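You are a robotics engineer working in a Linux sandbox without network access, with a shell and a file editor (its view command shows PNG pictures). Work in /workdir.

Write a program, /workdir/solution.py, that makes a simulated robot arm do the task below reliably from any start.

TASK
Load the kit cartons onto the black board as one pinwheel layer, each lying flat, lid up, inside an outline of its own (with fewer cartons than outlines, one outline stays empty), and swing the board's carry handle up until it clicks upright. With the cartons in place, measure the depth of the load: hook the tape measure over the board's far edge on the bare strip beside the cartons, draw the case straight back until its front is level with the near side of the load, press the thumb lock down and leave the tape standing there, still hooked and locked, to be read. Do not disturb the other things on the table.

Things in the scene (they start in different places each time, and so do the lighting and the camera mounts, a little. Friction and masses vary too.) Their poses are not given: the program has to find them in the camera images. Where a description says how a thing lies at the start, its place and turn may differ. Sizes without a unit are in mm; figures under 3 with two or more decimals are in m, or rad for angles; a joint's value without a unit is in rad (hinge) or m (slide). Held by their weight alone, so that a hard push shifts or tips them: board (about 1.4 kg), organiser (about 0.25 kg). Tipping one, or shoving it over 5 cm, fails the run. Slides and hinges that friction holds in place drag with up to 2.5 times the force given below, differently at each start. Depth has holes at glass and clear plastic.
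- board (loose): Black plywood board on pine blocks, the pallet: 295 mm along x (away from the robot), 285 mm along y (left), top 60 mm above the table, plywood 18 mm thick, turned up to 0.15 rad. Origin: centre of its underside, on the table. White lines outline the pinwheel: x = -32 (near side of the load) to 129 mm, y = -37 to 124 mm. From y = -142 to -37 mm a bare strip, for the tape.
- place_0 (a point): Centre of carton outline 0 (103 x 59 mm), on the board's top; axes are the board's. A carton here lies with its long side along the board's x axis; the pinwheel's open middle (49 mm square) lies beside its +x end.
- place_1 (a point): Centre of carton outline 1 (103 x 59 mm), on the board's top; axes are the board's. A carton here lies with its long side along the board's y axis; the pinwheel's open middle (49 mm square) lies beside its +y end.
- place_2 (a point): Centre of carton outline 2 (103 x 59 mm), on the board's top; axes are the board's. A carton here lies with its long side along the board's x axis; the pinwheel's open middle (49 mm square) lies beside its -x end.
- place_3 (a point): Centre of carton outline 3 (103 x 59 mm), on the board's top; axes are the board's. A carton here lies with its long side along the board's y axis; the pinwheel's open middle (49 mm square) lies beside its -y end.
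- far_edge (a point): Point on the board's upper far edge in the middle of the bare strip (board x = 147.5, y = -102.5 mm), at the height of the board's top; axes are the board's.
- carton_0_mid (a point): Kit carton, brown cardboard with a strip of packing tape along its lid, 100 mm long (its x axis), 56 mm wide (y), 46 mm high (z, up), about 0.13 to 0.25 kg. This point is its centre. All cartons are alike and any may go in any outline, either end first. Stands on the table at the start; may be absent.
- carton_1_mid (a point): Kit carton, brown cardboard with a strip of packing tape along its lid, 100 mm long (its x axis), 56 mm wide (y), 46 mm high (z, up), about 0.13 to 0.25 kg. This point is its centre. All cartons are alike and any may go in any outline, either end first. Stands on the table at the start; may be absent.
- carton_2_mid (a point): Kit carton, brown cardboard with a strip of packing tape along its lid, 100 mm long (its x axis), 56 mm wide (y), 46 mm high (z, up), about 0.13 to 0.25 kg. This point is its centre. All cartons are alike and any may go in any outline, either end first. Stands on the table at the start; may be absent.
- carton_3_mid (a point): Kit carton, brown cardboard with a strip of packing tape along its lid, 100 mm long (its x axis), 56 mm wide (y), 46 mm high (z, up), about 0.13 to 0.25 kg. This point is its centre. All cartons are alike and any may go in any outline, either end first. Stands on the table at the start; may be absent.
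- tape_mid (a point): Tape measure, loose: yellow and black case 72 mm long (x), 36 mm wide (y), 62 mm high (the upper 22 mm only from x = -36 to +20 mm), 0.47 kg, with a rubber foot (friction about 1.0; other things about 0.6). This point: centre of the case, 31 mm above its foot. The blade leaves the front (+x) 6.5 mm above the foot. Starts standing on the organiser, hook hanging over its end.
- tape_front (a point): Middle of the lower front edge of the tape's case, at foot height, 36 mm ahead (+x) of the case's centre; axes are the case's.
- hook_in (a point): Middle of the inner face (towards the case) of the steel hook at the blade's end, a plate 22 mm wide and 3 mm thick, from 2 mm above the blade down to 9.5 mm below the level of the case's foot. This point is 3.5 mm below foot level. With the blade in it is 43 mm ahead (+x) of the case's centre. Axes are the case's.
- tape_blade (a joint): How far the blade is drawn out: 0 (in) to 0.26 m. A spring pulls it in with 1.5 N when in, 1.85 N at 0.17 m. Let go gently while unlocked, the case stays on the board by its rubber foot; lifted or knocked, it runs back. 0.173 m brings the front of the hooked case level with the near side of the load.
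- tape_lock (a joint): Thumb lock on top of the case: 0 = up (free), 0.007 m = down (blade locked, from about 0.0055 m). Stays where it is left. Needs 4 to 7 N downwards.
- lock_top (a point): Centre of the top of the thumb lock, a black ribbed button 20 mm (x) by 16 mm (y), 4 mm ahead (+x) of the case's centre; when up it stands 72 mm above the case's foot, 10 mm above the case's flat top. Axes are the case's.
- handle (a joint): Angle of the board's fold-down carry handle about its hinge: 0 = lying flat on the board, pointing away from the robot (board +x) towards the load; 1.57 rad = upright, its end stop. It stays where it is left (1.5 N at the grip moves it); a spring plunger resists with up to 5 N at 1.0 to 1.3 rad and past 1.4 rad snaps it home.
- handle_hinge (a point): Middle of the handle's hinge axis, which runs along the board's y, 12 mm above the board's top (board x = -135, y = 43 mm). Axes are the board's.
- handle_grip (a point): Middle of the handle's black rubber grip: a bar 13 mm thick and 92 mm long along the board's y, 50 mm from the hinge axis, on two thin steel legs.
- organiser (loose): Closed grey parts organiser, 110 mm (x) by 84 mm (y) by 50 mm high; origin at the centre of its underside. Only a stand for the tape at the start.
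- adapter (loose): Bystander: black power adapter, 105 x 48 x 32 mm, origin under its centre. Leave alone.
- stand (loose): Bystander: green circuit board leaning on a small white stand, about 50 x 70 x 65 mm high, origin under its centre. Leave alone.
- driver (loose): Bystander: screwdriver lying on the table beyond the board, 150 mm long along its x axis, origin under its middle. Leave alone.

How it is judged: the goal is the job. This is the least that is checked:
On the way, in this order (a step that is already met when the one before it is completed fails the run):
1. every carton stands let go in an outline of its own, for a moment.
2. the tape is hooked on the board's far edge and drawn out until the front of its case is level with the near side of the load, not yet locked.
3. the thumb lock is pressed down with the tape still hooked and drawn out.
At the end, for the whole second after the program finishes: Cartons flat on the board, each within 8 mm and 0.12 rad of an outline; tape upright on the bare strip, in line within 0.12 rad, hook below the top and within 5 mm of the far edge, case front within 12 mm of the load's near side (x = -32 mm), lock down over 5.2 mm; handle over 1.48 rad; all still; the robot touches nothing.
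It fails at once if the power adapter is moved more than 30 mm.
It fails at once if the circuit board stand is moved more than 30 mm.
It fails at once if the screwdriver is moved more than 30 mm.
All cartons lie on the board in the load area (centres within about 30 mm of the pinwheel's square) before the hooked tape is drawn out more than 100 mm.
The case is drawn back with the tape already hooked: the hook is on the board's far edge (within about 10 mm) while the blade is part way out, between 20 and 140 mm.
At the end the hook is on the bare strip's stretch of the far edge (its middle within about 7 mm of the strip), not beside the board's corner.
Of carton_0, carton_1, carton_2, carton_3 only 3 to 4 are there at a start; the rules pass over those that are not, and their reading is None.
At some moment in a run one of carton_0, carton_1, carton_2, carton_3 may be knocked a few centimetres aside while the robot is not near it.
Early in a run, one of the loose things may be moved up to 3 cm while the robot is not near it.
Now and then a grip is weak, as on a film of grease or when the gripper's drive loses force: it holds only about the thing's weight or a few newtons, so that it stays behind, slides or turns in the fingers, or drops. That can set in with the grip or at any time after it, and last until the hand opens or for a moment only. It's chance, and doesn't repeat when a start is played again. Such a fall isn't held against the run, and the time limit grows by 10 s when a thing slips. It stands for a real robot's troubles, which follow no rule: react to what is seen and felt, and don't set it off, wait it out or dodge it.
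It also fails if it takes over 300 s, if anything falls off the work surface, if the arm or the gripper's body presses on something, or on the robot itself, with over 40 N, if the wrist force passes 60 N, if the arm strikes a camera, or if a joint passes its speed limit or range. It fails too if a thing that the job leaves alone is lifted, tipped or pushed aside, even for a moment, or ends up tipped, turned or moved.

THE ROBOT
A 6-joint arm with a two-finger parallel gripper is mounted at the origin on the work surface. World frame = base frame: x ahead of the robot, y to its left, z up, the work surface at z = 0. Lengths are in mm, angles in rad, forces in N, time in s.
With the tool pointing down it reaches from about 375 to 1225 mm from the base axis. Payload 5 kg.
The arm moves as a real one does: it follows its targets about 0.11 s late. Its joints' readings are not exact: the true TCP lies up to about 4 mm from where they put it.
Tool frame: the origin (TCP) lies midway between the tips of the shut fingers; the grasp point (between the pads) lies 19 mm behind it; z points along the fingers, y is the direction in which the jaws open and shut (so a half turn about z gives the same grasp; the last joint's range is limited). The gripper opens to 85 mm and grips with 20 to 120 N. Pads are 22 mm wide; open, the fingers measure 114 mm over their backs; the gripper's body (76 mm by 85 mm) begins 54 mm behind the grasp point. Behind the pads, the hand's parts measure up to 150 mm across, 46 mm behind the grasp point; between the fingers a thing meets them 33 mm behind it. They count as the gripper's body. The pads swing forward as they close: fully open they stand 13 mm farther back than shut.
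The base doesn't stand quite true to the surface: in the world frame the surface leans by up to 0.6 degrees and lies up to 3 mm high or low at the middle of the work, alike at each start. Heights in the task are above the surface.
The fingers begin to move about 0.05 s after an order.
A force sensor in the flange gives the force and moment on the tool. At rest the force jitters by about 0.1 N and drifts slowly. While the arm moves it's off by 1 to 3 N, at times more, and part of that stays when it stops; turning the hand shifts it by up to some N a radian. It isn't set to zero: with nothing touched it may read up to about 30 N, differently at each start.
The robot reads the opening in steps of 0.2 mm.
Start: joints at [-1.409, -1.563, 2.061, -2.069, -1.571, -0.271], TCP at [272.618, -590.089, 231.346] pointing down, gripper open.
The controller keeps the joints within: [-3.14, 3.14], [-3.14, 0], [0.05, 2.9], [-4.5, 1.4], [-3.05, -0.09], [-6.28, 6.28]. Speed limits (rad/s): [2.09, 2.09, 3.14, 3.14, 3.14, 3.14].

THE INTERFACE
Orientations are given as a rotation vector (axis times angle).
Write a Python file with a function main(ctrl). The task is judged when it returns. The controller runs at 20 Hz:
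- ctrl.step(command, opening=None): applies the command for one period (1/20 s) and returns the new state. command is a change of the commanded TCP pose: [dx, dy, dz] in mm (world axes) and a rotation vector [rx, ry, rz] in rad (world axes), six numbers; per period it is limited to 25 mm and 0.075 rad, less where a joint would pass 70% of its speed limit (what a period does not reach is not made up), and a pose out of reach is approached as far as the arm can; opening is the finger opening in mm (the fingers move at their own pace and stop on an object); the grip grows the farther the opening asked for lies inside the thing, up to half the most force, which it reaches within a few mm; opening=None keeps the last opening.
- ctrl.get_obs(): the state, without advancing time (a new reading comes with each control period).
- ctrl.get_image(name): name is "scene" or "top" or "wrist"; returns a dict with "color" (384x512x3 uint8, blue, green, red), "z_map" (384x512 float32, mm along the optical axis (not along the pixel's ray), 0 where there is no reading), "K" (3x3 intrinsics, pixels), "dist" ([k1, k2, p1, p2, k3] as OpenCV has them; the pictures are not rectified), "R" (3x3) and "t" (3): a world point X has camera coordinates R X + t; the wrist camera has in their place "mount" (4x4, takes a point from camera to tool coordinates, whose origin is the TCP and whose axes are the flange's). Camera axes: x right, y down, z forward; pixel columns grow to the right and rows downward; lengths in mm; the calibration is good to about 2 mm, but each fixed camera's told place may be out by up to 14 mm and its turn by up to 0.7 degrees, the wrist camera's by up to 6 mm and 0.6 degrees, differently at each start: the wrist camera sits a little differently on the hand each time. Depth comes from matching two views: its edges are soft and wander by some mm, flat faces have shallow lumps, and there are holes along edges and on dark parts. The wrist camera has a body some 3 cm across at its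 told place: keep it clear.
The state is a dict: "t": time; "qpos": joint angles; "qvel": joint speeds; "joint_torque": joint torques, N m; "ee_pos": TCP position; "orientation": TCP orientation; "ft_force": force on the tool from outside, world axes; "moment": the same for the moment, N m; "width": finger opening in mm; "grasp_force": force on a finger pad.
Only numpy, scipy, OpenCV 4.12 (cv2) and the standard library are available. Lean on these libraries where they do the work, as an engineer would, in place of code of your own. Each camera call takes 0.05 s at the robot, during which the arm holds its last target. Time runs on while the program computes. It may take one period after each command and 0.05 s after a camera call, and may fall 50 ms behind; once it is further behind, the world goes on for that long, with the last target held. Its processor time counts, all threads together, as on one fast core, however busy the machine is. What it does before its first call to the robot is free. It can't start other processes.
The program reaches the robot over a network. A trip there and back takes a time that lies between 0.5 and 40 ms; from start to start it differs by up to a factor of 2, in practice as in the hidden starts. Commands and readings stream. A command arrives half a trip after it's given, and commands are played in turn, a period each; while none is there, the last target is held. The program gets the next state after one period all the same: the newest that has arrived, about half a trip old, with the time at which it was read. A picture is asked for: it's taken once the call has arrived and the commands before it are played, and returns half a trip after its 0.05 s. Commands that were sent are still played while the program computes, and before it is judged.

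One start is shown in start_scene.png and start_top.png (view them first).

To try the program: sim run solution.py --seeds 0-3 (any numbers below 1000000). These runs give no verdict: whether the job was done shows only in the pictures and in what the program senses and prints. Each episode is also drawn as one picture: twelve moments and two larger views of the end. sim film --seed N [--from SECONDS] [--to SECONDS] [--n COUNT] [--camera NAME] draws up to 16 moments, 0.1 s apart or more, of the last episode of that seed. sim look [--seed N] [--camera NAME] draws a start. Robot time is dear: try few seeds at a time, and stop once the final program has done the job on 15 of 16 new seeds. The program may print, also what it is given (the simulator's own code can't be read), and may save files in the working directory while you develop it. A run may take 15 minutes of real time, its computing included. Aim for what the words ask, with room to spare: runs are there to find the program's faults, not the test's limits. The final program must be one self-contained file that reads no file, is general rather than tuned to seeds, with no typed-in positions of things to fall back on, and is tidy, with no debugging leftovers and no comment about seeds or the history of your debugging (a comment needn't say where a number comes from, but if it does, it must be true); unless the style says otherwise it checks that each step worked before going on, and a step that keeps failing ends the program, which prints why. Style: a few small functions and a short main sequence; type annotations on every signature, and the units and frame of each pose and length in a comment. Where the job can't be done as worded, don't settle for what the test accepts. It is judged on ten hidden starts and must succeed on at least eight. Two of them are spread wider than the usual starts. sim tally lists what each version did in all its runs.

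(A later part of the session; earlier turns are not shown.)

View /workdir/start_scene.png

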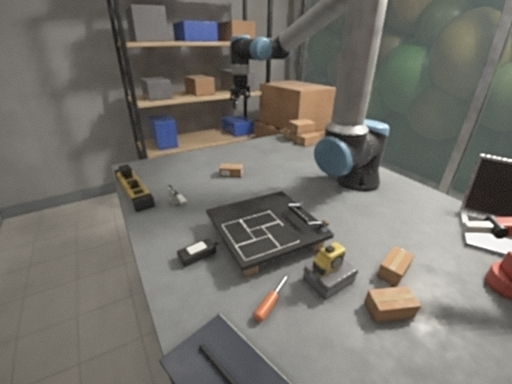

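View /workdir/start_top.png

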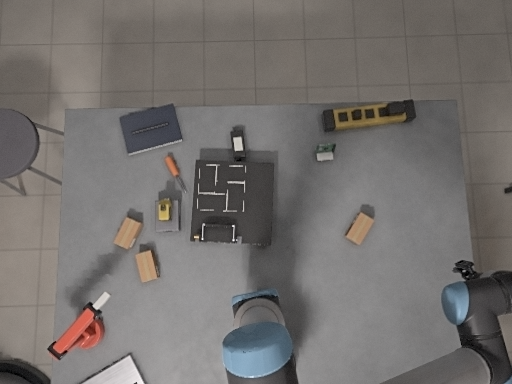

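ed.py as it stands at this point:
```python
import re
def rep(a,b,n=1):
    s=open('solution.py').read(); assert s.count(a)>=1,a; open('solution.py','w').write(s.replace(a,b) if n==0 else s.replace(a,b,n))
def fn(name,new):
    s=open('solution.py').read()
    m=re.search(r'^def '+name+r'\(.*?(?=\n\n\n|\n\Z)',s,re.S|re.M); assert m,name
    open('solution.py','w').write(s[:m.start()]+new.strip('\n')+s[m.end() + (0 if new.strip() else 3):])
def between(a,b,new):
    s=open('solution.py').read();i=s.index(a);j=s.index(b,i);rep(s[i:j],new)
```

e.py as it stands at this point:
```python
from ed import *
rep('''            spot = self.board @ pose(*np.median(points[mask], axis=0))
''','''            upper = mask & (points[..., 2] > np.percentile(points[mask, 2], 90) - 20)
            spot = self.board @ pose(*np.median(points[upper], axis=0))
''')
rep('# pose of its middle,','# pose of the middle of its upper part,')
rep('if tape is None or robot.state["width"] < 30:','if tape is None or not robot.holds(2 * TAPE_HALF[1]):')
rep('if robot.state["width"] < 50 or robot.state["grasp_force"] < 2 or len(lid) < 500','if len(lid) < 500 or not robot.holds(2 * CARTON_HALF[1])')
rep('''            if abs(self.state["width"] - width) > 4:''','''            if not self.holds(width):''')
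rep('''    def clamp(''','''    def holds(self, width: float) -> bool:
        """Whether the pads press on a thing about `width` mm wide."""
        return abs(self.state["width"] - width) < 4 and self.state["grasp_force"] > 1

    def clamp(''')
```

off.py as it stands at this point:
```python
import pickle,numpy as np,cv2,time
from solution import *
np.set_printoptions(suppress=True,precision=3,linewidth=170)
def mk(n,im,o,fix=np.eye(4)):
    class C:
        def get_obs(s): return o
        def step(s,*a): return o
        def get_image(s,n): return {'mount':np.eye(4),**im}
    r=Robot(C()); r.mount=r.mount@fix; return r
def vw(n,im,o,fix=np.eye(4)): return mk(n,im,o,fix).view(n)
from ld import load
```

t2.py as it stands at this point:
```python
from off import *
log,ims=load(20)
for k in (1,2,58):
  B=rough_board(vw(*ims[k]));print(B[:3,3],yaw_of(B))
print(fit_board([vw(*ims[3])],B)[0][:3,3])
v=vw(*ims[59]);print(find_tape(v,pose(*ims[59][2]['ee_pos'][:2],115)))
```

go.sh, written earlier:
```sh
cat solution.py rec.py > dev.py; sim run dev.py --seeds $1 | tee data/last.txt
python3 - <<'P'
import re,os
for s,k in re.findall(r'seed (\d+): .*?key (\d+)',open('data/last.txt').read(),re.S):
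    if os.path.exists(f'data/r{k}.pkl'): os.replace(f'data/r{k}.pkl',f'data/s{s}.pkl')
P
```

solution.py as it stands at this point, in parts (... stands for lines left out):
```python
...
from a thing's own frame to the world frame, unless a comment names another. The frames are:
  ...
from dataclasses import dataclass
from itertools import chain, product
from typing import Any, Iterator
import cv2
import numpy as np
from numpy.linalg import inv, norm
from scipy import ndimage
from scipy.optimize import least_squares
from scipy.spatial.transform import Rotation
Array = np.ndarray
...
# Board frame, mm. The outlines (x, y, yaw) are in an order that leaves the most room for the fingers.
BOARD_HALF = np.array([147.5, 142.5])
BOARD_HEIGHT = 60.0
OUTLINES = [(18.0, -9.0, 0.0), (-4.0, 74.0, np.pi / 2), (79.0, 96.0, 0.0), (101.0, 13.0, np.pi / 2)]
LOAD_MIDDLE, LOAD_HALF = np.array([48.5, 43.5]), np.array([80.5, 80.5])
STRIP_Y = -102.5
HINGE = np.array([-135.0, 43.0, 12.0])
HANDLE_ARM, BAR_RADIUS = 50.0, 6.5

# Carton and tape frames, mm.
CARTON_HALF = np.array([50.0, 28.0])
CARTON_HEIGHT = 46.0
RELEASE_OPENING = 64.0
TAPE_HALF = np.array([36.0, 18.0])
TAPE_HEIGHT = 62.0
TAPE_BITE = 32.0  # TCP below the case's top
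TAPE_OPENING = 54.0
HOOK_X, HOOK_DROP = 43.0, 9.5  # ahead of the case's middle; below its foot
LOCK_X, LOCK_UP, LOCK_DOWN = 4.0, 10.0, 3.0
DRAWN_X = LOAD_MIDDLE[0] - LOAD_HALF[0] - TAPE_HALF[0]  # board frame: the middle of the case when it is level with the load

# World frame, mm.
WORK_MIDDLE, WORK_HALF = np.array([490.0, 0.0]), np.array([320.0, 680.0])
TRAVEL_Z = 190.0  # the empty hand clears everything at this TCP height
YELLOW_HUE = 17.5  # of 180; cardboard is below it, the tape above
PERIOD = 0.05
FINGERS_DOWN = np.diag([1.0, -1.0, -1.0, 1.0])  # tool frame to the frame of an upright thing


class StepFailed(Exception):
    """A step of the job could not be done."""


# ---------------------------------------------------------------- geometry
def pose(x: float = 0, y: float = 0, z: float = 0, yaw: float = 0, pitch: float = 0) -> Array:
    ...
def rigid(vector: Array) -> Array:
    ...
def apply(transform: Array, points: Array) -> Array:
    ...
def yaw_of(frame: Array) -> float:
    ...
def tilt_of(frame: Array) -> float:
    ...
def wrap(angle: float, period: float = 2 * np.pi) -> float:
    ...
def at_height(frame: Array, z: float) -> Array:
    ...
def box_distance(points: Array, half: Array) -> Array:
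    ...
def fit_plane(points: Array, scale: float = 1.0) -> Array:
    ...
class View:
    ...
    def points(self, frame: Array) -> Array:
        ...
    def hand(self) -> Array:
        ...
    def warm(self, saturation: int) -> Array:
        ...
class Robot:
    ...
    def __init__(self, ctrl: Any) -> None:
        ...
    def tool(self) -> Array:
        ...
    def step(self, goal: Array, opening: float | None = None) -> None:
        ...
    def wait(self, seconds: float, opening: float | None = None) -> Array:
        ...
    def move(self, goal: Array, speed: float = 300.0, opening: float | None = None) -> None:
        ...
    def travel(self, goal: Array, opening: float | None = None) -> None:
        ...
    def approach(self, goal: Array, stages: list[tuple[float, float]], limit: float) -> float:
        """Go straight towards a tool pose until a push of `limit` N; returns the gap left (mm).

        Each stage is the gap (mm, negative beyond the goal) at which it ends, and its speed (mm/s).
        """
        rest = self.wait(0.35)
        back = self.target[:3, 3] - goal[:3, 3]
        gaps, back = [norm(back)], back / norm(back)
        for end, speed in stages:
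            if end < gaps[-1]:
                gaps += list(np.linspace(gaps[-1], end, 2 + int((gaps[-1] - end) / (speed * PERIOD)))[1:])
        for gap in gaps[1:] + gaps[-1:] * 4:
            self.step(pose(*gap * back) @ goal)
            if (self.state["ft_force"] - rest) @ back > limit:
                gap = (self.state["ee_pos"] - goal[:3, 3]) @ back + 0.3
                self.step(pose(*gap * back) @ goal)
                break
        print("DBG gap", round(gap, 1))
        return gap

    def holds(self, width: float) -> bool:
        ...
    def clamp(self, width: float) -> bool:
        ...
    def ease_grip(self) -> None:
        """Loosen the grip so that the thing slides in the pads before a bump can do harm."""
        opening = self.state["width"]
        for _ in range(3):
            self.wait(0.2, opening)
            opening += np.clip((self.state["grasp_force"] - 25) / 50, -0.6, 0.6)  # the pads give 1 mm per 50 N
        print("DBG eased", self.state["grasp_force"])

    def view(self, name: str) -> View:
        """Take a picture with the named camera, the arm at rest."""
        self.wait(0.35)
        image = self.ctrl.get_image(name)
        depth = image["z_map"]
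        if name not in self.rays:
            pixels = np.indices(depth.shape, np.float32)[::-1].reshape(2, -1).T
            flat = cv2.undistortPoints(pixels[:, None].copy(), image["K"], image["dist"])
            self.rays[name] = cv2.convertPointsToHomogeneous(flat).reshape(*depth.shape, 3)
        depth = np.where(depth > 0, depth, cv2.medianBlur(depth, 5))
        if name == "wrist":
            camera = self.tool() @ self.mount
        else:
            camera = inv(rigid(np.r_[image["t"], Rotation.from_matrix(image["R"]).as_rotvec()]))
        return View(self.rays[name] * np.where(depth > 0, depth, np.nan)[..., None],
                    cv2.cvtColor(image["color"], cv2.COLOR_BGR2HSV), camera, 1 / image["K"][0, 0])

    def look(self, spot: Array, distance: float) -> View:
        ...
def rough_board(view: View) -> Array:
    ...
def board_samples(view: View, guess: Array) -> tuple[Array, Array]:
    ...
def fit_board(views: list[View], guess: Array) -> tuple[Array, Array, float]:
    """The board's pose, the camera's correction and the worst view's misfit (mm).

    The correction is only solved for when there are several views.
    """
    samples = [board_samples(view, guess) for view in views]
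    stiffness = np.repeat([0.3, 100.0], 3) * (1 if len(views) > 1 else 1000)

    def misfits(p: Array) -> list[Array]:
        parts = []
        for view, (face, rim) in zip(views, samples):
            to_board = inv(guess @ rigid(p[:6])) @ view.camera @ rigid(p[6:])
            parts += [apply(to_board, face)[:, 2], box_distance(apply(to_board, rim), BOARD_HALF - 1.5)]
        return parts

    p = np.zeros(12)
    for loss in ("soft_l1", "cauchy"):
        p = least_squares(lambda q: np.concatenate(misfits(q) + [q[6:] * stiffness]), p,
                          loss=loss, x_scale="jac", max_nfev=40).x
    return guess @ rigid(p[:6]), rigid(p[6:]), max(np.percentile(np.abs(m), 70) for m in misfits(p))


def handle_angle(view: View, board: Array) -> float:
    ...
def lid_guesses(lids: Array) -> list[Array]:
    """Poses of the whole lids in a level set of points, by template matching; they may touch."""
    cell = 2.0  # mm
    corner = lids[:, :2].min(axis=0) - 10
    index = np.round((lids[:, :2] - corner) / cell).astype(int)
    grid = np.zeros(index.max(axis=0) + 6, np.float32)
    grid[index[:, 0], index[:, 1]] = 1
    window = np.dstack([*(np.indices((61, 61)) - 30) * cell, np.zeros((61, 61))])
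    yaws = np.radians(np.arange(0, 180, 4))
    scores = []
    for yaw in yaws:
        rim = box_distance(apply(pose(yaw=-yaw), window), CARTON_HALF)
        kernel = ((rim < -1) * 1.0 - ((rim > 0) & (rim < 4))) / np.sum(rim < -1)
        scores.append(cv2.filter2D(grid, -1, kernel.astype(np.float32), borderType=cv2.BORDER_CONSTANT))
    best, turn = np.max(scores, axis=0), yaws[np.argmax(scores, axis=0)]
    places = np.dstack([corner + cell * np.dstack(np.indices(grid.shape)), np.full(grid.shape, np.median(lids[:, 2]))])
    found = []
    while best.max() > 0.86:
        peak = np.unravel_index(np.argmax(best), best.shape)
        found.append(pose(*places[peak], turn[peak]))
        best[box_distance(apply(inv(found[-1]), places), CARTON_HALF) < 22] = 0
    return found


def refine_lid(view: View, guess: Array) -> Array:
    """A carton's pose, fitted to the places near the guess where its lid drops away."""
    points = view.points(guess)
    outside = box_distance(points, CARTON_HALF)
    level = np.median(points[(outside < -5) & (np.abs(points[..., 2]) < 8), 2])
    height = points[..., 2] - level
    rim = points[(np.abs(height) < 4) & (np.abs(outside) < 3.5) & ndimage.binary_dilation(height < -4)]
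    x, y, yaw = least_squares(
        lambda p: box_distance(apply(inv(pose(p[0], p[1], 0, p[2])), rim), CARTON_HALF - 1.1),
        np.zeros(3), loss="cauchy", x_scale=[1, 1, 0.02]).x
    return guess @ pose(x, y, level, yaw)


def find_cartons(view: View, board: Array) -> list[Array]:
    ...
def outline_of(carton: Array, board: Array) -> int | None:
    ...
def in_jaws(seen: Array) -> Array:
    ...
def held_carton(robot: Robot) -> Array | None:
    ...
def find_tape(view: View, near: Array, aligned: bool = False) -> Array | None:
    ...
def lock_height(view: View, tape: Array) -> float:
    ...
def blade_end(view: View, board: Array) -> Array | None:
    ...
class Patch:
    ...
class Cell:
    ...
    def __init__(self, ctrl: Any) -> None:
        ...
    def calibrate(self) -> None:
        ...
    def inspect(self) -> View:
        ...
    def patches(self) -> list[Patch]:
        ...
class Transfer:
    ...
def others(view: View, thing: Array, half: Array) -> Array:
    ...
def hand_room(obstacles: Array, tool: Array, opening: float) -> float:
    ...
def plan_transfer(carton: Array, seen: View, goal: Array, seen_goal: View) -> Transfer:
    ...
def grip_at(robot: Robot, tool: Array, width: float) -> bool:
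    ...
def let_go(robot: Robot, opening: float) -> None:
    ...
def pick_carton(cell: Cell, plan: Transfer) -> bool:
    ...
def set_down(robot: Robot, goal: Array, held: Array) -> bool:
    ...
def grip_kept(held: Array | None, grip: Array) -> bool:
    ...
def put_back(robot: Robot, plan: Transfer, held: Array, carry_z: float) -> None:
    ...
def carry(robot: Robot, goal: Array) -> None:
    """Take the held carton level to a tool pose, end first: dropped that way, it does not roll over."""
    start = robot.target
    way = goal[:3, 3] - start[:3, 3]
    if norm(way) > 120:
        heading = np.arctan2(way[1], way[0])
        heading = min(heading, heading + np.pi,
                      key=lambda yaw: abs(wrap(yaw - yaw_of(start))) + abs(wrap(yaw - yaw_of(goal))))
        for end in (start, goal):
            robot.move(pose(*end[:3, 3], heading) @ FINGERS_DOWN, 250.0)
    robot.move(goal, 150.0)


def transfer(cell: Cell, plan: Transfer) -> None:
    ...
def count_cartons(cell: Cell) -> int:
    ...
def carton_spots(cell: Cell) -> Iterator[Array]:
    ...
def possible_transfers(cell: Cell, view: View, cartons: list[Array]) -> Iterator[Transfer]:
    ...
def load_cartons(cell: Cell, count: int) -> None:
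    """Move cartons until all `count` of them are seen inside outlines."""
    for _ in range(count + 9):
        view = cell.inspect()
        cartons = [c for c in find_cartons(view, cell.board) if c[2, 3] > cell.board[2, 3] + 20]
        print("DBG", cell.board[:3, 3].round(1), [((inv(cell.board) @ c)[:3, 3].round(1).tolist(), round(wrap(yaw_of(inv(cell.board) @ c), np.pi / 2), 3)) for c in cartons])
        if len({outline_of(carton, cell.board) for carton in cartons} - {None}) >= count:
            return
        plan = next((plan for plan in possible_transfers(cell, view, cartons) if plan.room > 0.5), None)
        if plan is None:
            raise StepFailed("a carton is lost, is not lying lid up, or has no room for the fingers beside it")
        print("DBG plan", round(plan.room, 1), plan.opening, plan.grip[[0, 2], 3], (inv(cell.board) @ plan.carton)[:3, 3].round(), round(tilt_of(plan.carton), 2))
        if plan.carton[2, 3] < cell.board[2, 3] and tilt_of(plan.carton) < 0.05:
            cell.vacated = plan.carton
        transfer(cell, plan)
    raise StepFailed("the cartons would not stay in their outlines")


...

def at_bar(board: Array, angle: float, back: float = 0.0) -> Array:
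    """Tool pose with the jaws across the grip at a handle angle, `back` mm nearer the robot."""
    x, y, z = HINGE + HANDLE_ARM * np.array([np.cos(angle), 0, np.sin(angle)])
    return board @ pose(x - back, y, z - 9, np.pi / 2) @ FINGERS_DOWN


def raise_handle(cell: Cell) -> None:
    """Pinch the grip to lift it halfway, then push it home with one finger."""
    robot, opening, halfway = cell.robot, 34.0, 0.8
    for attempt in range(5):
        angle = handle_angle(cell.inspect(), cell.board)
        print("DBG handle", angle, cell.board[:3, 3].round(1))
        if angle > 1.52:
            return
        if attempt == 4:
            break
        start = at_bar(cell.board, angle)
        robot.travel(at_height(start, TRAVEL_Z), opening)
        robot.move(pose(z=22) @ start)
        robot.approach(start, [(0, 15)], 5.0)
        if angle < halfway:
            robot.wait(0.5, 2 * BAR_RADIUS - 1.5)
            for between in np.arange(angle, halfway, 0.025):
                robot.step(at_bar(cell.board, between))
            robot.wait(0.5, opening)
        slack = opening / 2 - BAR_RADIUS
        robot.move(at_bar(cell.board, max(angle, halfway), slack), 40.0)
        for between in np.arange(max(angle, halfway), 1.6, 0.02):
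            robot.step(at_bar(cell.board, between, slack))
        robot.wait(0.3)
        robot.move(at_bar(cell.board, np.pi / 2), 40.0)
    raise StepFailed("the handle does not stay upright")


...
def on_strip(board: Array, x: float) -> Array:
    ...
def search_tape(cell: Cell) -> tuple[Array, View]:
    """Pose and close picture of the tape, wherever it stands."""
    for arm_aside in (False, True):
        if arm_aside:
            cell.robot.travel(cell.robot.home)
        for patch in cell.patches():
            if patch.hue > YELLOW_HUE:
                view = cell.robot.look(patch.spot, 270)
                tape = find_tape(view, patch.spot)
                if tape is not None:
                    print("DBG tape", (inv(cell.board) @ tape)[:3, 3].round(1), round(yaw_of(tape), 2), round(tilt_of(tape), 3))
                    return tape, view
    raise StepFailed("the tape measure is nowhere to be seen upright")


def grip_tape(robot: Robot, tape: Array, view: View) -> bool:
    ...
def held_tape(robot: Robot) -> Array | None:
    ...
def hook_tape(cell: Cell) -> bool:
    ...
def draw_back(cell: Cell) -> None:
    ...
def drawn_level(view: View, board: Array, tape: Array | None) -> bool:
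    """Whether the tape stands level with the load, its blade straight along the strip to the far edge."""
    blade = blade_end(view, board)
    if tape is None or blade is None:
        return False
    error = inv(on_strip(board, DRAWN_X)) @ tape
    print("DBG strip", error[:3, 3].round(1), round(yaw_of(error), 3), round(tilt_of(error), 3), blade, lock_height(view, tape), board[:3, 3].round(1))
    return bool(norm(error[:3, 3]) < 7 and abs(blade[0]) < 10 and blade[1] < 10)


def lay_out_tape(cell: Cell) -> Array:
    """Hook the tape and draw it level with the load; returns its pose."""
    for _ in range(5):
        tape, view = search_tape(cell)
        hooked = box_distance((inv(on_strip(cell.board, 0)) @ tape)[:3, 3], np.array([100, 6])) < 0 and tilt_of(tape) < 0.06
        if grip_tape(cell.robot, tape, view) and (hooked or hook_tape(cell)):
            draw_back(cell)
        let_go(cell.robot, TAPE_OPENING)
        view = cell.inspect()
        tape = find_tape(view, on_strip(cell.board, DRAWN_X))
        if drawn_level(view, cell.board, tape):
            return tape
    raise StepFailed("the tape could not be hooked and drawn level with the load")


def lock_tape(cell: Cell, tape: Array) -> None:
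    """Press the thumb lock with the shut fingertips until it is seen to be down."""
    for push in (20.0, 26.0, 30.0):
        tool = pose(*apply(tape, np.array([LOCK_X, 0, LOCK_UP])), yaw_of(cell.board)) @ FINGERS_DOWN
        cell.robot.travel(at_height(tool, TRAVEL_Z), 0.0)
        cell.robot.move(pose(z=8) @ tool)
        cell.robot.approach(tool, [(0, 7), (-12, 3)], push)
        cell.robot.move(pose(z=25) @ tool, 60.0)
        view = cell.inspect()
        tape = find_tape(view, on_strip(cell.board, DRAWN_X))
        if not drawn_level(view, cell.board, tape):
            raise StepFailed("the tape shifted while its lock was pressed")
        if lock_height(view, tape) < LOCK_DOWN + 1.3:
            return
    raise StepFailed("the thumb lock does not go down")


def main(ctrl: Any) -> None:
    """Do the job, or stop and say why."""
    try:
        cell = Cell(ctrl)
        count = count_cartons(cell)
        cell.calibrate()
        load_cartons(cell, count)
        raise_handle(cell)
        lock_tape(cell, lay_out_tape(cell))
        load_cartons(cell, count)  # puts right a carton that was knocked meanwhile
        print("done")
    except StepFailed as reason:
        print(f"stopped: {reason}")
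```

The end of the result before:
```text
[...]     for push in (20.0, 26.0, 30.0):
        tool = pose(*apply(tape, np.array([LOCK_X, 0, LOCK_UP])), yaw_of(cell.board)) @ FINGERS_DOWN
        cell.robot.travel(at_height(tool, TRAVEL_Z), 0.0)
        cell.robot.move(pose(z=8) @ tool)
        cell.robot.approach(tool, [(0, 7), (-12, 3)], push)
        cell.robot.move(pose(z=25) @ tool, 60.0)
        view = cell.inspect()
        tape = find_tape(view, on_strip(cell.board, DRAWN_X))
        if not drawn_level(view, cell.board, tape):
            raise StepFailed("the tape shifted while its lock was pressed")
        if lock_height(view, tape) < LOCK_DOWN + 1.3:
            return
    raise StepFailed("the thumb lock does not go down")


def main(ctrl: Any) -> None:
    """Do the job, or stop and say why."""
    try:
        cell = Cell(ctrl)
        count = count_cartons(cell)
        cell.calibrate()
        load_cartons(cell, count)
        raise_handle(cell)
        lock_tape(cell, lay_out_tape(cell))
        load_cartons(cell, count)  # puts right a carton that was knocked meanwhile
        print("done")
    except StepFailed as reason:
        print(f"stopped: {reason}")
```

```bash
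cd /workdir; cat > e.py <<'E'
from ed import *
rep('''        """Take a picture with the named camera, the arm at rest."""
        self.wait(0.35)
''','''        """Take a picture with the named camera, the arm at rest."""
        self.wait(0.35)
        lag = inv(self.target) @ self.tool()
        if norm(lag[:3, 3]) > 2 or Rotation.from_matrix(lag[:3, :3]).magnitude() > 0.01:
            self.wait(0.3)
            self.target = self.tool()  # the controller does not make up for a command it had to cut short
''')
rep('''    x, y, yaw = least_squares(
''','''    if len(rim) < 30:
        return guess
    x, y, yaw = least_squares(
''')
rep('''        robot.approach(start, [(0, 15)], 5.0)
''','''        if robot.approach(start, [(0, 15)], 5.0) > 2:
            continue
''')
fn('raise_handle','''
def swing_handle(robot: Robot, board: Array, angle: float) -> None:
    """Pinch the grip at its present angle (rad) and lift it halfway, then push it home with one finger."""
    opening, halfway = 34.0, max(angle, 0.8)  # mm, rad
    start = at_bar(board, angle)
    robot.travel(at_height(start, TRAVEL_Z), opening)
    robot.move(pose(z=22) @ start)
    if robot.approach(start, [(0, 15)], 5.0) > 2:
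        return
    if angle < halfway:
        robot.wait(0.5, 2 * BAR_RADIUS - 1.5)  # lightly, so that the grip can turn between the pads
        for between in np.arange(angle, halfway, 0.025):
            robot.step(at_bar(board, between))
        robot.wait(0.5, opening)
    slack = opening / 2 - BAR_RADIUS
    robot.move(at_bar(board, halfway, slack), 40.0)
    for between in np.arange(halfway, 1.6, 0.02):
        robot.step(at_bar(board, between, slack))
    robot.wait(0.3)
    robot.move(at_bar(board, np.pi / 2), 40.0)


def raise_handle(cell: Cell) -> None:
    """Swing the handle until it is seen upright."""
    for tries_left in range(4, -1, -1):
        angle = handle_angle(cell.inspect(), cell.board)
        print("DBG handle", angle)
        if angle > HANDLE_UP:
            return
        if tries_left:
            swing_handle(cell.robot, cell.board, angle)
    raise StepFailed("the handle does not stay upright")
''')
rep('HANDLE_ARM, BAR_RADIUS = 50.0, 6.5\n','HANDLE_ARM, BAR_RADIUS = 50.0, 6.5\nHANDLE_UP = 1.52  # rad\n')
rep('''        for patch in cell.patches():
            if patch.hue > YELLOW_HUE:
''','''        for patch in sorted(cell.patches(), key=lambda patch: -patch.hue):
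            if patch.hue > YELLOW_HUE or arm_aside:
''')
rep('LOCK_DOWN + 1.3','LOCK_DOWN + 1.7')
rep('it does not roll over','it seldom rolls over')
rep('''        hooked = box_distance((inv(on_strip(cell.board, 0)) @ tape)[:3, 3], np.array([100, 6])) < 0 and tilt_of(tape) < 0.06
''','''        offset = inv(on_strip(cell.board, 0)) @ tape
        hooked = box_distance(offset[:3, 3], np.array([100, 6])) < 0 and tilt_of(offset) < 0.06  # else it leans on it
''')
rep("# else it leans on it","# unhooked, it leans")
rep('''DRAWN_X = LOAD_MIDDLE[0] - LOAD_HALF[0] - TAPE_HALF[0]  # board frame: the middle of the case when it is level with the load''','''DRAWN_X = LOAD_MIDDLE[0] - LOAD_HALF[0] - TAPE_HALF[0]  # board frame: the case's middle when drawn level''')
rep('''YELLOW_HUE = 17.5  # of 180; cardboard is below it, the tape above
PERIOD = 0.05
''','''
YELLOW_HUE = 17.5  # of 180; cardboard is below it, the tape above
PERIOD = 0.05  # s
''')
rep('WORK_HALF = np.array([490.0, 0.0]), np.array([320.0, 680.0])','WORK_HALF = np.array([490.0, 0.0]), np.array([320.0, 680.0])  # the area that is searched')
rep('''HOOK_X, HOOK_DROP = 43.0, 9.5  # ahead of the case's middle; below its foot
LOCK_X, LOCK_UP, LOCK_DOWN = 4.0, 10.0, 3.0
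''','''HOOK_X, HOOK_DROP = 43.0, 9.5  # ahead of the case's middle; below its foot
LOCK_X, LOCK_UP, LOCK_DOWN = 4.0, 10.0, 3.0  # ahead of the case's middle; above its top, free and pressed
''')
fn('main','''
def check_result(cell: Cell) -> None:
    """Look the finished job over once more and say what is seen."""
    view = cell.inspect()
    tape = find_tape(view, on_strip(cell.board, DRAWN_X))
    angle = handle_angle(view, cell.board)
    if not drawn_level(view, cell.board, tape) or angle < HANDLE_UP - 0.03:
        raise StepFailed("the tape or the handle has moved since it was set")
    front = (inv(cell.board) @ tape)[0, 3] + TAPE_HALF[0]
    print(f"done: handle at {angle:.2f} rad, lock {LOCK_UP - lock_height(view, tape):.1f} mm down, "
          f"{BOARD_HALF[0] - front:.1f} mm from the far edge to the case's front")


def main(ctrl: Any) -> None:
    """Do the job, or stop and say why. The load is checked after each step, as a carton may get knocked."""
    try:
        cell = Cell(ctrl)
        count = count_cartons(cell)
        cell.calibrate()
        load_cartons(cell, count)
        raise_handle(cell)
        load_cartons(cell, count)
        lock_tape(cell, lay_out_tape(cell))
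        load_cartons(cell, count)
        check_result(cell)
    except StepFailed as reason:
        print(f"stopped: {reason}")
''')
rep('''        if plan.carton[2, 3] < cell.board[2, 3] and''','''        if outline_of(plan.carton, cell.board) is None and plan.carton[2, 3] > cell.board[2, 3]:
            print("a carton lies astray on the board")
        if plan.carton[2, 3] < cell.board[2, 3] and''')
rep('''        if outline_of(plan.carton, cell.board) is None and plan.carton[2, 3] > cell.board[2, 3]:
            print("a carton lies astray on the board")
        if plan''','''        if plan.carton[2, 3] > cell.board[2, 3]:
            print("a carton lies astray on the board")
        elif plan''')
rep('elif plan.carton[2, 3] < cell.board[2, 3] and tilt_of','elif tilt_of')
E
python3 e.py; cp solution.py master.py; grep -v 'print("DBG' master.py > solution.py; awk 'length>118{print FILENAME": "FNR": "length}' solution.py; sed -n 333,575p solution.py
```

```text
solution.py: 345: 119
solution.py: 497: 119
    corner = lids[:, :2].min(axis=0) - 10
    index = np.round((lids[:, :2] - corner) / cell).astype(int)
    grid = np.zeros(index.max(axis=0) + 6, np.float32)
    grid[index[:, 0], index[:, 1]] = 1
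    window = np.dstack([*(np.indices((61, 61)) - 30) * cell, np.zeros((61, 61))])
    yaws = np.radians(np.arange(0, 180, 4))
    scores = []
    for yaw in yaws:
        rim = box_distance(apply(pose(yaw=-yaw), window), CARTON_HALF)
        kernel = ((rim < -1) * 1.0 - ((rim > 0) & (rim < 4))) / np.sum(rim < -1)
        scores.append(cv2.filter2D(grid, -1, kernel.astype(np.float32), borderType=cv2.BORDER_CONSTANT))
    best, turn = np.max(scores, axis=0), yaws[np.argmax(scores, axis=0)]
    places = np.dstack([corner + cell * np.dstack(np.indices(grid.shape)), np.full(grid.shape, np.median(lids[:, 2]))])
    found = []
    while best.max() > 0.86:
        peak = np.unravel_index(np.argmax(best), best.shape)
        found.append(pose(*places[peak], turn[peak]))
        best[box_distance(apply(inv(found[-1]), places), CARTON_HALF) < 22] = 0
    return found


def refine_lid(view: View, guess: Array) -> Array:
    """A carton's pose, fitted to the places near the guess where its lid drops away."""
    points = view.points(guess)
    outside = box_distance(points, CARTON_HALF)
    level = np.median(points[(outside < -5) & (np.abs(points[..., 2]) < 8), 2])
    height = points[..., 2] - level
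    rim = points[(np.abs(height) < 4) & (np.abs(outside) < 3.5) & ndimage.binary_dilation(height < -4)]
    if len(rim) < 30:
        return guess
    x, y, yaw = least_squares(
        lambda p: box_distance(apply(inv(pose(p[0], p[1], 0, p[2])), rim), CARTON_HALF - 1.1),
        np.zeros(3), loss="cauchy", x_scale=[1, 1, 0.02]).x
    return guess @ pose(x, y, level, yaw)


def find_cartons(view: View, board: Array) -> list[Array]:
    """Poses of the cartons whose lids face roughly up in a wrist picture, one plane of lids at a time."""
    points = view.points(board)
    height = points[..., 2]
    on_board = (box_distance(points, BOARD_HALF) < 0) & (height > 30)  # may be too bright to show its colour
    card = (view.warm(30) | on_board) & (height > 20 - BOARD_HEIGHT) & ~view.hand()
    slope = ndimage.gaussian_gradient_magnitude(np.nan_to_num(height), 2) / (view.local[..., 2] * view.pixel)
    unexplained = card & (slope < 1)
    cartons = []
    for _ in range(6):
        labels, count = ndimage.label(unexplained)
        sizes = np.bincount(labels.ravel())[1:]
        if count == 0 or sizes.max() < 2000:
            break
        face = labels == 1 + np.argmax(sizes)
        plane = fit_plane(points[face])
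        plane = board @ (plane if tilt_of(plane) > 0.04 else pose(*plane[:3, 3]))
        flat = view.points(plane)
        lids = card & (np.abs(flat[..., 2]) < 4)
        for guess in lid_guesses(flat[lids]):
            if all(norm(apply(plane, guess[:3, 3]) - known[:3, 3]) > 25 for known in cartons):
                cartons.append(refine_lid(view, plane @ guess))
        unexplained &= ~lids & ~face
    return cartons


def outline_of(carton: Array, board: Array) -> int | None:
    """Index of the outline that the carton lies well inside, if any."""
    for i, (x, y, yaw) in enumerate(OUTLINES):
        error = inv(board @ pose(x, y, CARTON_HEIGHT, yaw)) @ carton
        if norm(error[:3, 3]) < 4.5 and abs(wrap(yaw_of(error), np.pi)) < 0.06:
            return i
    return None


def in_jaws(seen: Array) -> Array:
    """Tool-frame pose of a thing seen in the upright hand's frame, centred and squared by the jaws."""
    return FINGERS_DOWN @ pose(seen[0, 3], 0, seen[2, 3], 0, np.arctan2(seen[0, 2], seen[2, 2]))


def held_carton(robot: Robot) -> Array | None:
    """Pose of the carton in the tool frame, or None when the hand shows none."""
    view = robot.view("wrist")
    hand = robot.tool() @ FINGERS_DOWN
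    points = view.points(hand)
    inner = ndimage.binary_erosion(view.warm(30), iterations=2)
    lid = points[inner & (np.abs(points[..., 1]) < 20) & (norm(points, axis=2) < 90) & (points[..., 2] > -30)]
    if len(lid) < 500 or not robot.holds(2 * CARTON_HALF[1]):
        return None
    plane = fit_plane(lid)
    lid = apply(inv(plane), lid)
    front = np.percentile(lid[np.abs(lid[:, 2]) < 2, 0], 99.5) + 1
    return in_jaws(plane @ pose(front - CARTON_HALF[0]))


def find_tape(view: View, near: Array, aligned: bool = False) -> Array | None:
    """The tape's pose, if it is seen standing around the upright pose `near`.

    With `aligned`, its heading is known to be that of `near`.
    """
    points = view.points(near)
    case = view.warm(65) & (norm(points, axis=2) < 100) & (np.abs(points[..., 2]) < 35)
    if case.sum() < 500:
        return None
    level = near @ fit_plane(points[case & (points[..., 2] > np.percentile(points[case, 2], 90) - 8)], 0.5)
    points = view.points(level)
    top = case & (np.abs(points[..., 2]) < 2.5)
    hull = cv2.fillConvexPoly(np.zeros(top.shape, np.uint8), cv2.convexHull(cv2.findNonZero(np.uint8(top))), 1)
    button = points[(ndimage.maximum_filter(hull, 9) > 0) & ~case & (np.abs(points[..., 2] - 8) < 6.5)]
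    inner = ndimage.distance_transform_edt(top) * view.pixel * view.local[..., 2] > 2.5
    if inner.sum() < 100 or len(button) < 60:
        return None
    lean = fit_plane(points[inner], 0.5)
    button = apply(inv(lean), button)
    middle = np.median(button[button[:, 2] > np.percentile(button[:, 2], 75) - 2], axis=0)
    face = np.r_[apply(inv(lean), points[top]), button][:, :2]
    variances, axes = np.linalg.eigh(np.cov(face.T))
    if np.sqrt(12 * variances[0]) > 2.5 * TAPE_HALF[1]:  # too wide: this is the case's side
        return None
    along = axes[:, 1]
    along *= np.sign(along @ (middle[:2] - face.mean(axis=0)))
    yaw = 0.0 if aligned else np.arctan2(along[1], along[0])
    return level @ lean @ pose(middle[0], middle[1], 0, yaw) @ pose(-LOCK_X)


def lock_height(view: View, tape: Array) -> float:
    """How far (mm) the thumb lock stands above the case's top."""
    points = view.points(tape @ pose(LOCK_X))
    return float(np.median(points[(box_distance(points, np.array([6, 4])) < 0) & (points[..., 2] > -5), 2]))


def blade_end(view: View, board: Array) -> Array | None:
    """Sideways offset from the strip's middle and height (mm) of a blade seen just short of the far edge."""
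    points = view.points(board @ pose(BOARD_HALF[0] - 28, STRIP_Y))
    there = (box_distance(points, np.array([10, 35])) < 0) & (np.abs(points[..., 2] - 10) < 9)
    blade = points[there & view.warm(50)]
    return np.median(blade[:, 1:], axis=0) if len(blade) > 100 else None


# ---------------------------------------------------------------- the cell

@dataclass
class Patch:
    """A patch of colour in the top camera's picture."""
    spot: Array  # pose of the middle of its upper part, with the board's axes
    area: float  # mm^2
    hue: float  # of 180


class Cell:
    """The robot, with the board's last known pose and the top camera's correction."""

    def __init__(self, ctrl: Any) -> None:
        self.robot = Robot(ctrl)
        self.board = rough_board(self.robot.view("top"))
        self.top_board = self.board
        self.vacated: Array | None = None  # where on the table a carton was last taken from
        self.top_fix = np.eye(4)  # world as the top camera has it, to the true world

    def calibrate(self) -> None:
        """Correct both cameras' told places by viewing the board from several sides."""
        for _ in range(3):
            self.inspect()
            views = [self.robot.look(self.board @ pose(0, 0, 0, yaw, pitch), 450)
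                     for yaw, pitch in ((-1.4, 0), (0, -0.4), (1.4, 0))]
            self.board, fix, misfit = fit_board(views, self.board)
            if misfit < 2.2:
                self.robot.mount = self.robot.mount @ fix
                self.top_fix = self.board @ inv(self.top_board @ pose(yaw=yaw_of(self.board) - yaw_of(self.top_board)))
                return
        raise StepFailed("the wrist camera's views of the board do not agree")

    def inspect(self) -> View:
        """Picture the whole board from above and bring its pose up to date."""
        for _ in range(3):
            view = self.robot.look(self.board @ pose(10, pitch=-0.15), 435)
            before = self.board
            self.board, _, misfit = fit_board([view], before)
            if misfit < 2.5 and norm(self.board[:3, 3] - before[:3, 3]) < 30:
                return view
        raise StepFailed("the board's outline cannot be made out")

    def patches(self) -> list[Patch]:
        """The raised brown or yellow things in the work area, the load aside, as the top camera has them."""
        view = self.robot.view("top")
        view.camera = self.top_fix @ view.camera
        points = view.points(self.board)
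        raised = (points[..., 2] > 30 - BOARD_HEIGHT) & (points[..., 2] < 130)
        load = (box_distance(points[..., :2] - LOAD_MIDDLE, LOAD_HALF) < 12) & (points[..., 2] < CARTON_HEIGHT + 12)
        labels, count = ndimage.label(ndimage.binary_opening(view.warm(40) & raised & ~load))
        found = []
        for mask in (labels == i + 1 for i in range(count)):
            upper = mask & (points[..., 2] > np.percentile(points[mask, 2], 90) - 20)
            spot = self.board @ pose(*np.median(points[upper], axis=0))
            area = mask.sum() * (np.median(view.local[mask, 2]) * view.pixel) ** 2
            if area > 900 and box_distance(spot[:2, 3] - WORK_MIDDLE, WORK_HALF) < 0:
                found.append(Patch(spot, area, np.median(view.hsv[mask, 0])))
        return found


# ---------------------------------------------------------------- loading the cartons

@dataclass
class Transfer:
    """One planned move of a carton."""
    carton: Array
    goal: Array
    grip: Array  # the tool's pose in the carton frame
    opening: float  # mm, on the way down
    room: float  # mm, between the hand and the nearest other thing


def others(view: View, thing: Array, half: Array) -> Array:
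    """World points (mm) of a wrist picture without the hand, the given thing and the smear along edges."""
    smear = ndimage.morphological_gradient(np.nan_to_num(view.local[..., 2]), 3) > 6
    points = view.points(thing)
    own = (box_distance(points, half) < 3) & (points[..., 2] < 15)
    return apply(thing, points[~own & ~smear & ~view.hand()][::3])


def hand_room(obstacles: Array, tool: Array, opening: float) -> float:
    """Least sideways gap (mm) between world points and the hand moving along its fingers to a tool pose."""
    points = apply(inv(tool), obstacles)
    points = points[points[:, 2] < 2]
    behind, knuckle = -points[:, 2], 33 + opening / 10
    half = np.c_[np.interp(behind, [35, 65, 70, 115, 120], [12, 19, 39, 39, 95]),
                 np.interp(behind, [knuckle, knuckle + 12], [opening / 2 + 14, 48 + opening / 3])]
    gaps = np.r_[box_distance(points, half), [50.0] * 4]
    return float(np.partition(gaps, 3)[3])  # a few stray points do not count


def plan_transfer(carton: Array, seen: View, goal: Array, seen_goal: View) -> Transfer:
    """The grip that leaves the hand room at both ends, as near the carton's middle as can be."""
    at_pick, at_goal = (others(view, carton, CARTON_HALF) for view in (seen, seen_goal))
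    at_pick = at_pick[norm(at_pick[:, :2] - carton[:2, 3], axis=1) < 130]
    at_goal = at_goal[norm(at_goal[:, :2] - goal[:2, 3], axis=1) < 130]
    free = np.sum((box_distance(apply(inv(goal), at_goal), CARTON_HALF) < -1) & (at_goal[:, 2] > goal[2, 3] - 36)) < 8
    ends = (np.eye(4), pose(yaw=np.pi))
    plans = []
    for offset, bite, opening, end, goal_end in product((0, 12, 24, 32, 40), (27, 20), (72, 64), ends, ends):
        grip = pose(-offset, 0, -bite) @ FINGERS_DOWN
        pick, place = carton @ end, goal @ goal_end
        room = min(hand_room(at_pick, pick @ grip, opening), hand_room(at_goal, place @ grip, RELEASE_OPENING))
        turning = abs(yaw_of(pick)) + abs(yaw_of(place)) + abs(yaw_of(pick) - yaw_of(place))
        merit = min(room, 5) - offset / 20 + bite / 5 + opening / 8 - turning / 20
        plans.append((merit, Transfer(pick, place, grip, opening, room if free else 0.0)))
    return max(plans, key=lambda plan: plan[0])[1]
```

```bash
cd /workdir; cp master.py solution.py; cat > e.py <<'E'
from ed import *
rep('''    places = np.dstack([corner + cell * np.dstack(np.indices(grid.shape)), np.full(grid.shape, np.median(lids[:, 2]))])
''','''    places = np.dstack([corner + cell * np.dstack(np.indices(grid.shape)), np.zeros(grid.shape)])
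''')
rep('''"""Poses of the whole lids in a level set of points, by template matching; they may touch."""''','''"""Poses of the whole lids among points (mm) near z = 0, by template matching; the lids may touch."""''')
rep("    while best.max() > 0.86:\n","    while best.max() > 0.86:  # a whole lid scores about 1, a carton's narrower side less than this\n")
rep('''                self.top_fix = self.board @ inv(self.top_board @ pose(yaw=yaw_of(self.board) - yaw_of(self.top_board)))
''','''                turn = pose(yaw=yaw_of(self.board) - yaw_of(self.top_board))  # the told heading is good enough
                self.top_fix = self.board @ inv(self.top_board @ turn)
''')
rep('misfit < 2.2','misfit < 2.0')
rep('''    free = np.sum((box_distance(apply(inv(goal), at_goal), CARTON_HALF) < -1) & (at_goal[:, 2] > goal[2, 3] - 36)) < 8
''','''    there = apply(inv(goal), at_goal)
    free = np.sum((box_distance(there, CARTON_HALF) < -1) & (there[:, 2] > 10 - CARTON_HEIGHT)) < 8
''')
rep('merit = min(room, 5) -','merit = 10 * (room > MIN_ROOM) + min(room, 5) -')
rep('plan.room > 0.5','plan.room > MIN_ROOM')
rep('RELEASE_OPENING = 64.0\n','RELEASE_OPENING = 64.0\nMIN_ROOM = 2.0  # between the hand and anything but the carton it moves\n')
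rep('''"""The grip that leaves the hand room at both ends, as near the carton's middle as can be."""''','''"""The grip that leaves the hand room at both ends, as near the carton's middle as can be.

    A grip is an offset along the carton, a bite below its lid and an opening, all in mm.
    """''')
rep('''    half = np.c_[np.interp(behind, [35''','''    # Half sizes (mm) along tool x (pads, links, body, camera) and y (fingers, knuckles) by distance behind the TCP.
    half = np.c_[np.interp(behind, [35''')
rep('''    # Half sizes (mm) along tool x (pads, links, body, camera) and y (fingers, knuckles) by distance behind the TCP.''','''    # Half sizes (mm) behind the TCP: along x of pads, links, body and camera; along y of fingers and knuckles.''')
rep('''    stiffness = np.repeat([0.3, 100.0], 3) * (1 if len(views) > 1 else 1000)
''','''    stiffness = np.repeat([0.3, 100.0], 3) * (1 if len(views) > 1 else 1000)  # holds the correction small
    rim_half = BOARD_HALF - 1.5  # soft depth edges put the rim a little inside
''')
rep('box_distance(apply(to_board, rim), BOARD_HALF - 1.5)','box_distance(apply(to_board, rim), rim_half)')
rep("    return bool(norm(error[:3, 3]) < 7","    return bool(norm(error[:3, 3]) < 7")
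rep('''    error = inv(on_strip(board, DRAWN_X)) @ tape
''','''    error = inv(on_strip(board, DRAWN_X)) @ tape  # tape frame, mm
''')
E
python3 e.py; cp solution.py master.py; grep -v 'print("DBG' master.py > solution.py; awk 'length>118{print FILENAME": "FNR": "length}' solution.py; grep -c DBG solution.py; wc -l solution.py; sim run solution.py --seeds 100-105
```

```text
0
908 solution.py
seed 100: ran (164.18 s, 5.66 s of it while the program computed)
  peaks (forces smoothed over 0.04 s; joint_speed as a share of its limit): {'wrist_N': 29.84, 'joint_speed': 0.46}
  printed:
    done: handle at 1.57 rad, lock 6.6 mm down, 180.0 mm from the far edge to the case's front
seed 101: ran (135.27 s, 4.11 s of it while the program computed)
  peaks (forces smoothed over 0.04 s; joint_speed as a share of its limit): {'wrist_N': 26.11, 'joint_speed': 0.42}
  printed:
    done: handle at 1.57 rad, lock 6.7 mm down, 180.3 mm from the far edge to the case's front
seed 102: ran (138.39 s, 4.23 s of it while the program computed)
  peaks (forces smoothed over 0.04 s; joint_speed as a share of its limit): {'wrist_N': 28.96, 'joint_speed': 0.41}
  printed:
    a grip feels weak
    a grip feels weak
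    done: handle at 1.57 rad, lock 6.2 mm down, 179.6 mm from the far edge to the case's front
seed 103: ran (143.07 s, 3.77 s of it while the program computed)
  peaks (forces smoothed over 0.04 s; joint_speed as a share of its limit): {'wrist_N': 27.16, 'joint_speed': 0.43}
  printed:
    done: handle at 1.55 rad, lock 6.6 mm down, 179.6 mm from the far edge to the case's front
seed 104: ran (163.66 s, 4.88 s of it while the program computed)
  peaks (forces smoothed over 0.04 s; joint_speed as a share of its limit): {'wrist_N': 28.44, 'joint_speed': 0.43}
  printed:
    a grip feels weak
    done: handle at 1.57 rad, lock 6.6 mm down, 180.1 mm from the far edge to the case's front
seed 105: ran (139.65 s, 3.7 s of it while the program computed)
  peaks (forces smoothed over 0.04 s; joint_speed as a share of its limit): {'wrist_N': 28.67, 'joint_speed': 0.42}
  printed:
    done: handle at 1.57 rad, lock 6.5 mm down, 179.8 mm from the far edge to the case's front
seed 100 drawn, picture: /workdir/pics/film_29_100.png
seed 101 drawn, picture: /workdir/pics/film_29_101.png
seed 102 drawn, picture: /workdir/pics/film_29_102.png
seed 103 drawn, picture: /workdir/pics/film_29_103.png
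seed 104 drawn, picture: /workdir/pics/film_29_104.png
seed 105 drawn, picture: /workdir/pics/film_29_105.png
6 run
```

```bash
cd /workdir; sim run solution.py --seeds 106-110 | grep -v drawn
```

```text
seed 106: ran (161.69 s, 5.16 s of it while the program computed)
  peaks (forces smoothed over 0.04 s; joint_speed as a share of its limit): {'wrist_N': 28.59, 'joint_speed': 0.42}
  printed:
    a carton lies astray on the board
    done: handle at 1.56 rad, lock 6.5 mm down, 182.5 mm from the far edge to the case's front
seed 107: ran (184.05 s, 6.05 s of it while the program computed)
  peaks (forces smoothed over 0.04 s; joint_speed as a share of its limit): {'wrist_N': 27.3, 'joint_speed': 0.42}
  printed:
    a grip feels weak
    a carton lies astray on the board
    done: handle at 1.55 rad, lock 6.4 mm down, 180.8 mm from the far edge to the case's front
seed 108: ran (118.45 s, 2.58 s of it while the program computed)
  peaks (forces smoothed over 0.04 s; joint_speed as a share of its limit): {'wrist_N': 33.32, 'joint_speed': 0.41}
  printed:
    stopped: the tape measure is nowhere to be seen upright
seed 109: ran (146.74 s, 4.1 s of it while the program computed)
  peaks (forces smoothed over 0.04 s; joint_speed as a share of its limit): {'wrist_N': 29.33, 'joint_speed': 0.41}
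  printed:
    the tape slipped out of the hand
    done: handle at 1.57 rad, lock 6.4 mm down, 180.7 mm from the far edge to the case's front
seed 110: ran (164.02 s, 4.38 s of it while the program computed)
  peaks (forces smoothed over 0.04 s; joint_speed as a share of its limit): {'wrist_N': 26.04, 'joint_speed': 0.42}
  printed:
    a carton lies astray on the board
    a carton slipped out of the hand
    a carton lies astray on the board
    done: handle at 1.57 rad, lock 6.4 mm down, 180.2 mm from the far edge to the case's front
5 run
```

```bash
cd /workdir; cp $(ls -t pics/film_*_108.png | head -1) m.png
```

View /workdir/m.png

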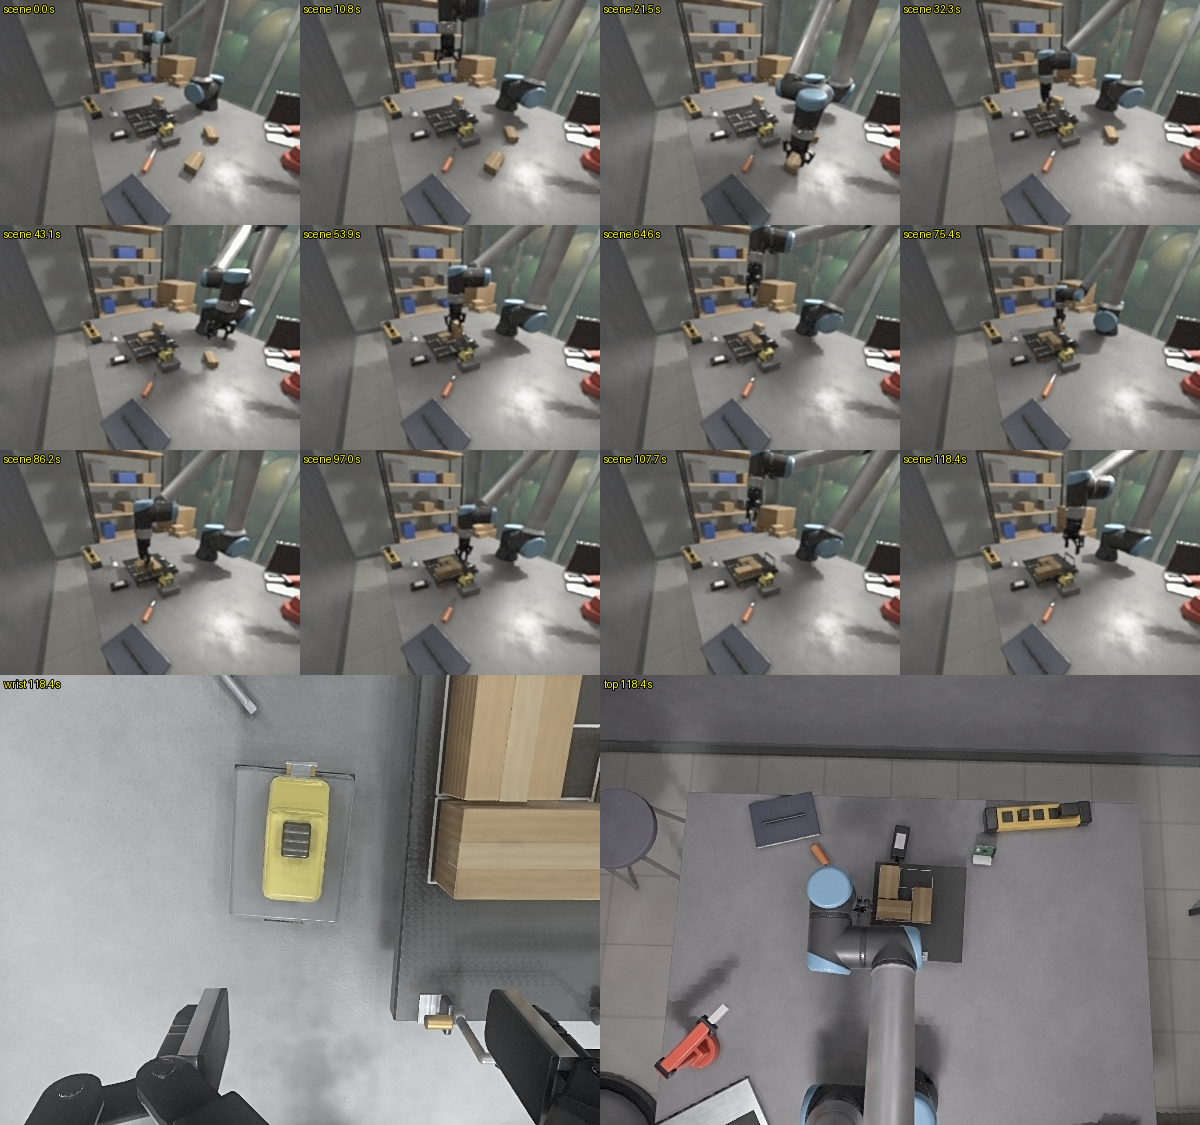

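```bash
cd /workdir; cp solution.py v2.py; cp master.py solution.py; cat > e.py <<'E'
from ed import *
rep('''    case = view.warm(65) & (norm(points, axis=2) < 100) & (np.abs(points[..., 2]) < 35)
    if case.sum() < 500:
        return None
''','''    labels, _ = ndimage.label(view.warm(65) & (norm(points, axis=2) < 100) & (np.abs(points[..., 2]) < 35))
    large = 1 + np.flatnonzero(np.bincount(labels.ravel())[1:] > 500)
    if len(large) == 0:
        return None
    case = labels == large[np.argmax(ndimage.mean(view.hsv[..., 0], labels, large))]  # yellower than cartons nearby
''')
E
python3 e.py; cp solution.py master.py; grep -v 'print("DBG' master.py > solution.py
cat > t2.py <<'E'
from off import *
import v2
for s in (2,3,4,5,6,7,8,9,10,13,14,20):
  log,ims=load(s)
  B=rough_board(vw(*ims[1]));B,_,m=fit_board([vw(*ims[3])],B);B,f,m=fit_board([vw(*i) for i in ims[4:7]],B)
  out=[]
  for i in ims[-16:]:
    if i[0]!='wrist': continue
    r=mk(*i,f);v=r.view('wrist');hand=r.tool()@FINGERS_DOWN
    if 30<i[2]['width']<45: a=(hand@pose(z=22),True)
    elif i[2]['ee_pos'][2]>300: a=(on_strip(B,-68),)
    elif i[2]['width']>80: a=(pose(*hand[:2,3],hand[2,3]-120),)
    else: continue
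    x,y=find_tape(v,*a),v2.find_tape(v,*a)
    out.append(('-' if x is None else 'N')+('-' if y is None else 'O') if x is None or y is None else round(float(norm(x[:3,3]-y[:3,3])),1))
  print(s,out)
E
python3 t2.py; bash go.sh 108 >/dev/null; cp master.py m_.py; cat data/last.txt
```

```text
2 ['--', '--', 0.0, 0.0, 0.0, 0.0, 0.0, 0.0, 0.0, 0.1, 0.0, 0.2, 0.0, 0.1, 0.0]
3 ['--', '--', '--', '--', '--', 0.0, 2.0, 0.0, 0.0, 0.0, 0.0]
4 ['--', '--', '--', 0.0, '--', 0.0, 0.1, 0.1, 0.1, 0.0, 0.0]
5 ['--', '--', '--', '--', 0.0, 0.0, 1.4, 1.2, 0.1, 0.0, 0.0]
6 ['--', '--', '--', '--', 0.0, 0.1, 0.1, 1.6, 0.0, 0.0, 0.0]
7 ['--', '--', '--', '--', 0.1, 0.1, 1.8, 1.7, 0.0, 0.1, 0.0]
8 ['--', '--', '--', '--', 0.0, 0.0, 0.7, 0.5, 0.0, 0.0, 0.0]
9 ['--', '--', '--', '--', 0.0, 0.1, 1.9, 1.6, 0.0, 0.0, 0.0]
10 ['--', '--', '--', '--', 0.0, 0.0, 1.5, 1.2, 0.0, 0.0, 0.0]
13 ['--', '--', '--', '--', 0.0, 0.0, 0.0, 1.6, 0.1, 0.0, 0.0]
14 ['--', '--', '--', '--', '--', 0.0, 0.2, '--', '--', '--']
20 ['--', 0.0, 0.0, 0.1, '--', 0.0, 0.0, 2.2, 0.0, 0.0, 'N-', 'N-']
seed 108: ran (143.04 s, 2.92 s of it while the program computed)
  peaks (forces smoothed over 0.04 s; joint_speed as a share of its limit): {'wrist_N': 33.31, 'joint_speed': 0.41}
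  printed:
    0 key 122405
    141 done: handle at 1.57 rad, lock 6.5 mm down, 179.8 mm from the far edge to the case's front
seed 108 drawn, picture: /workdir/pics/film_35_108.png
1 run
```

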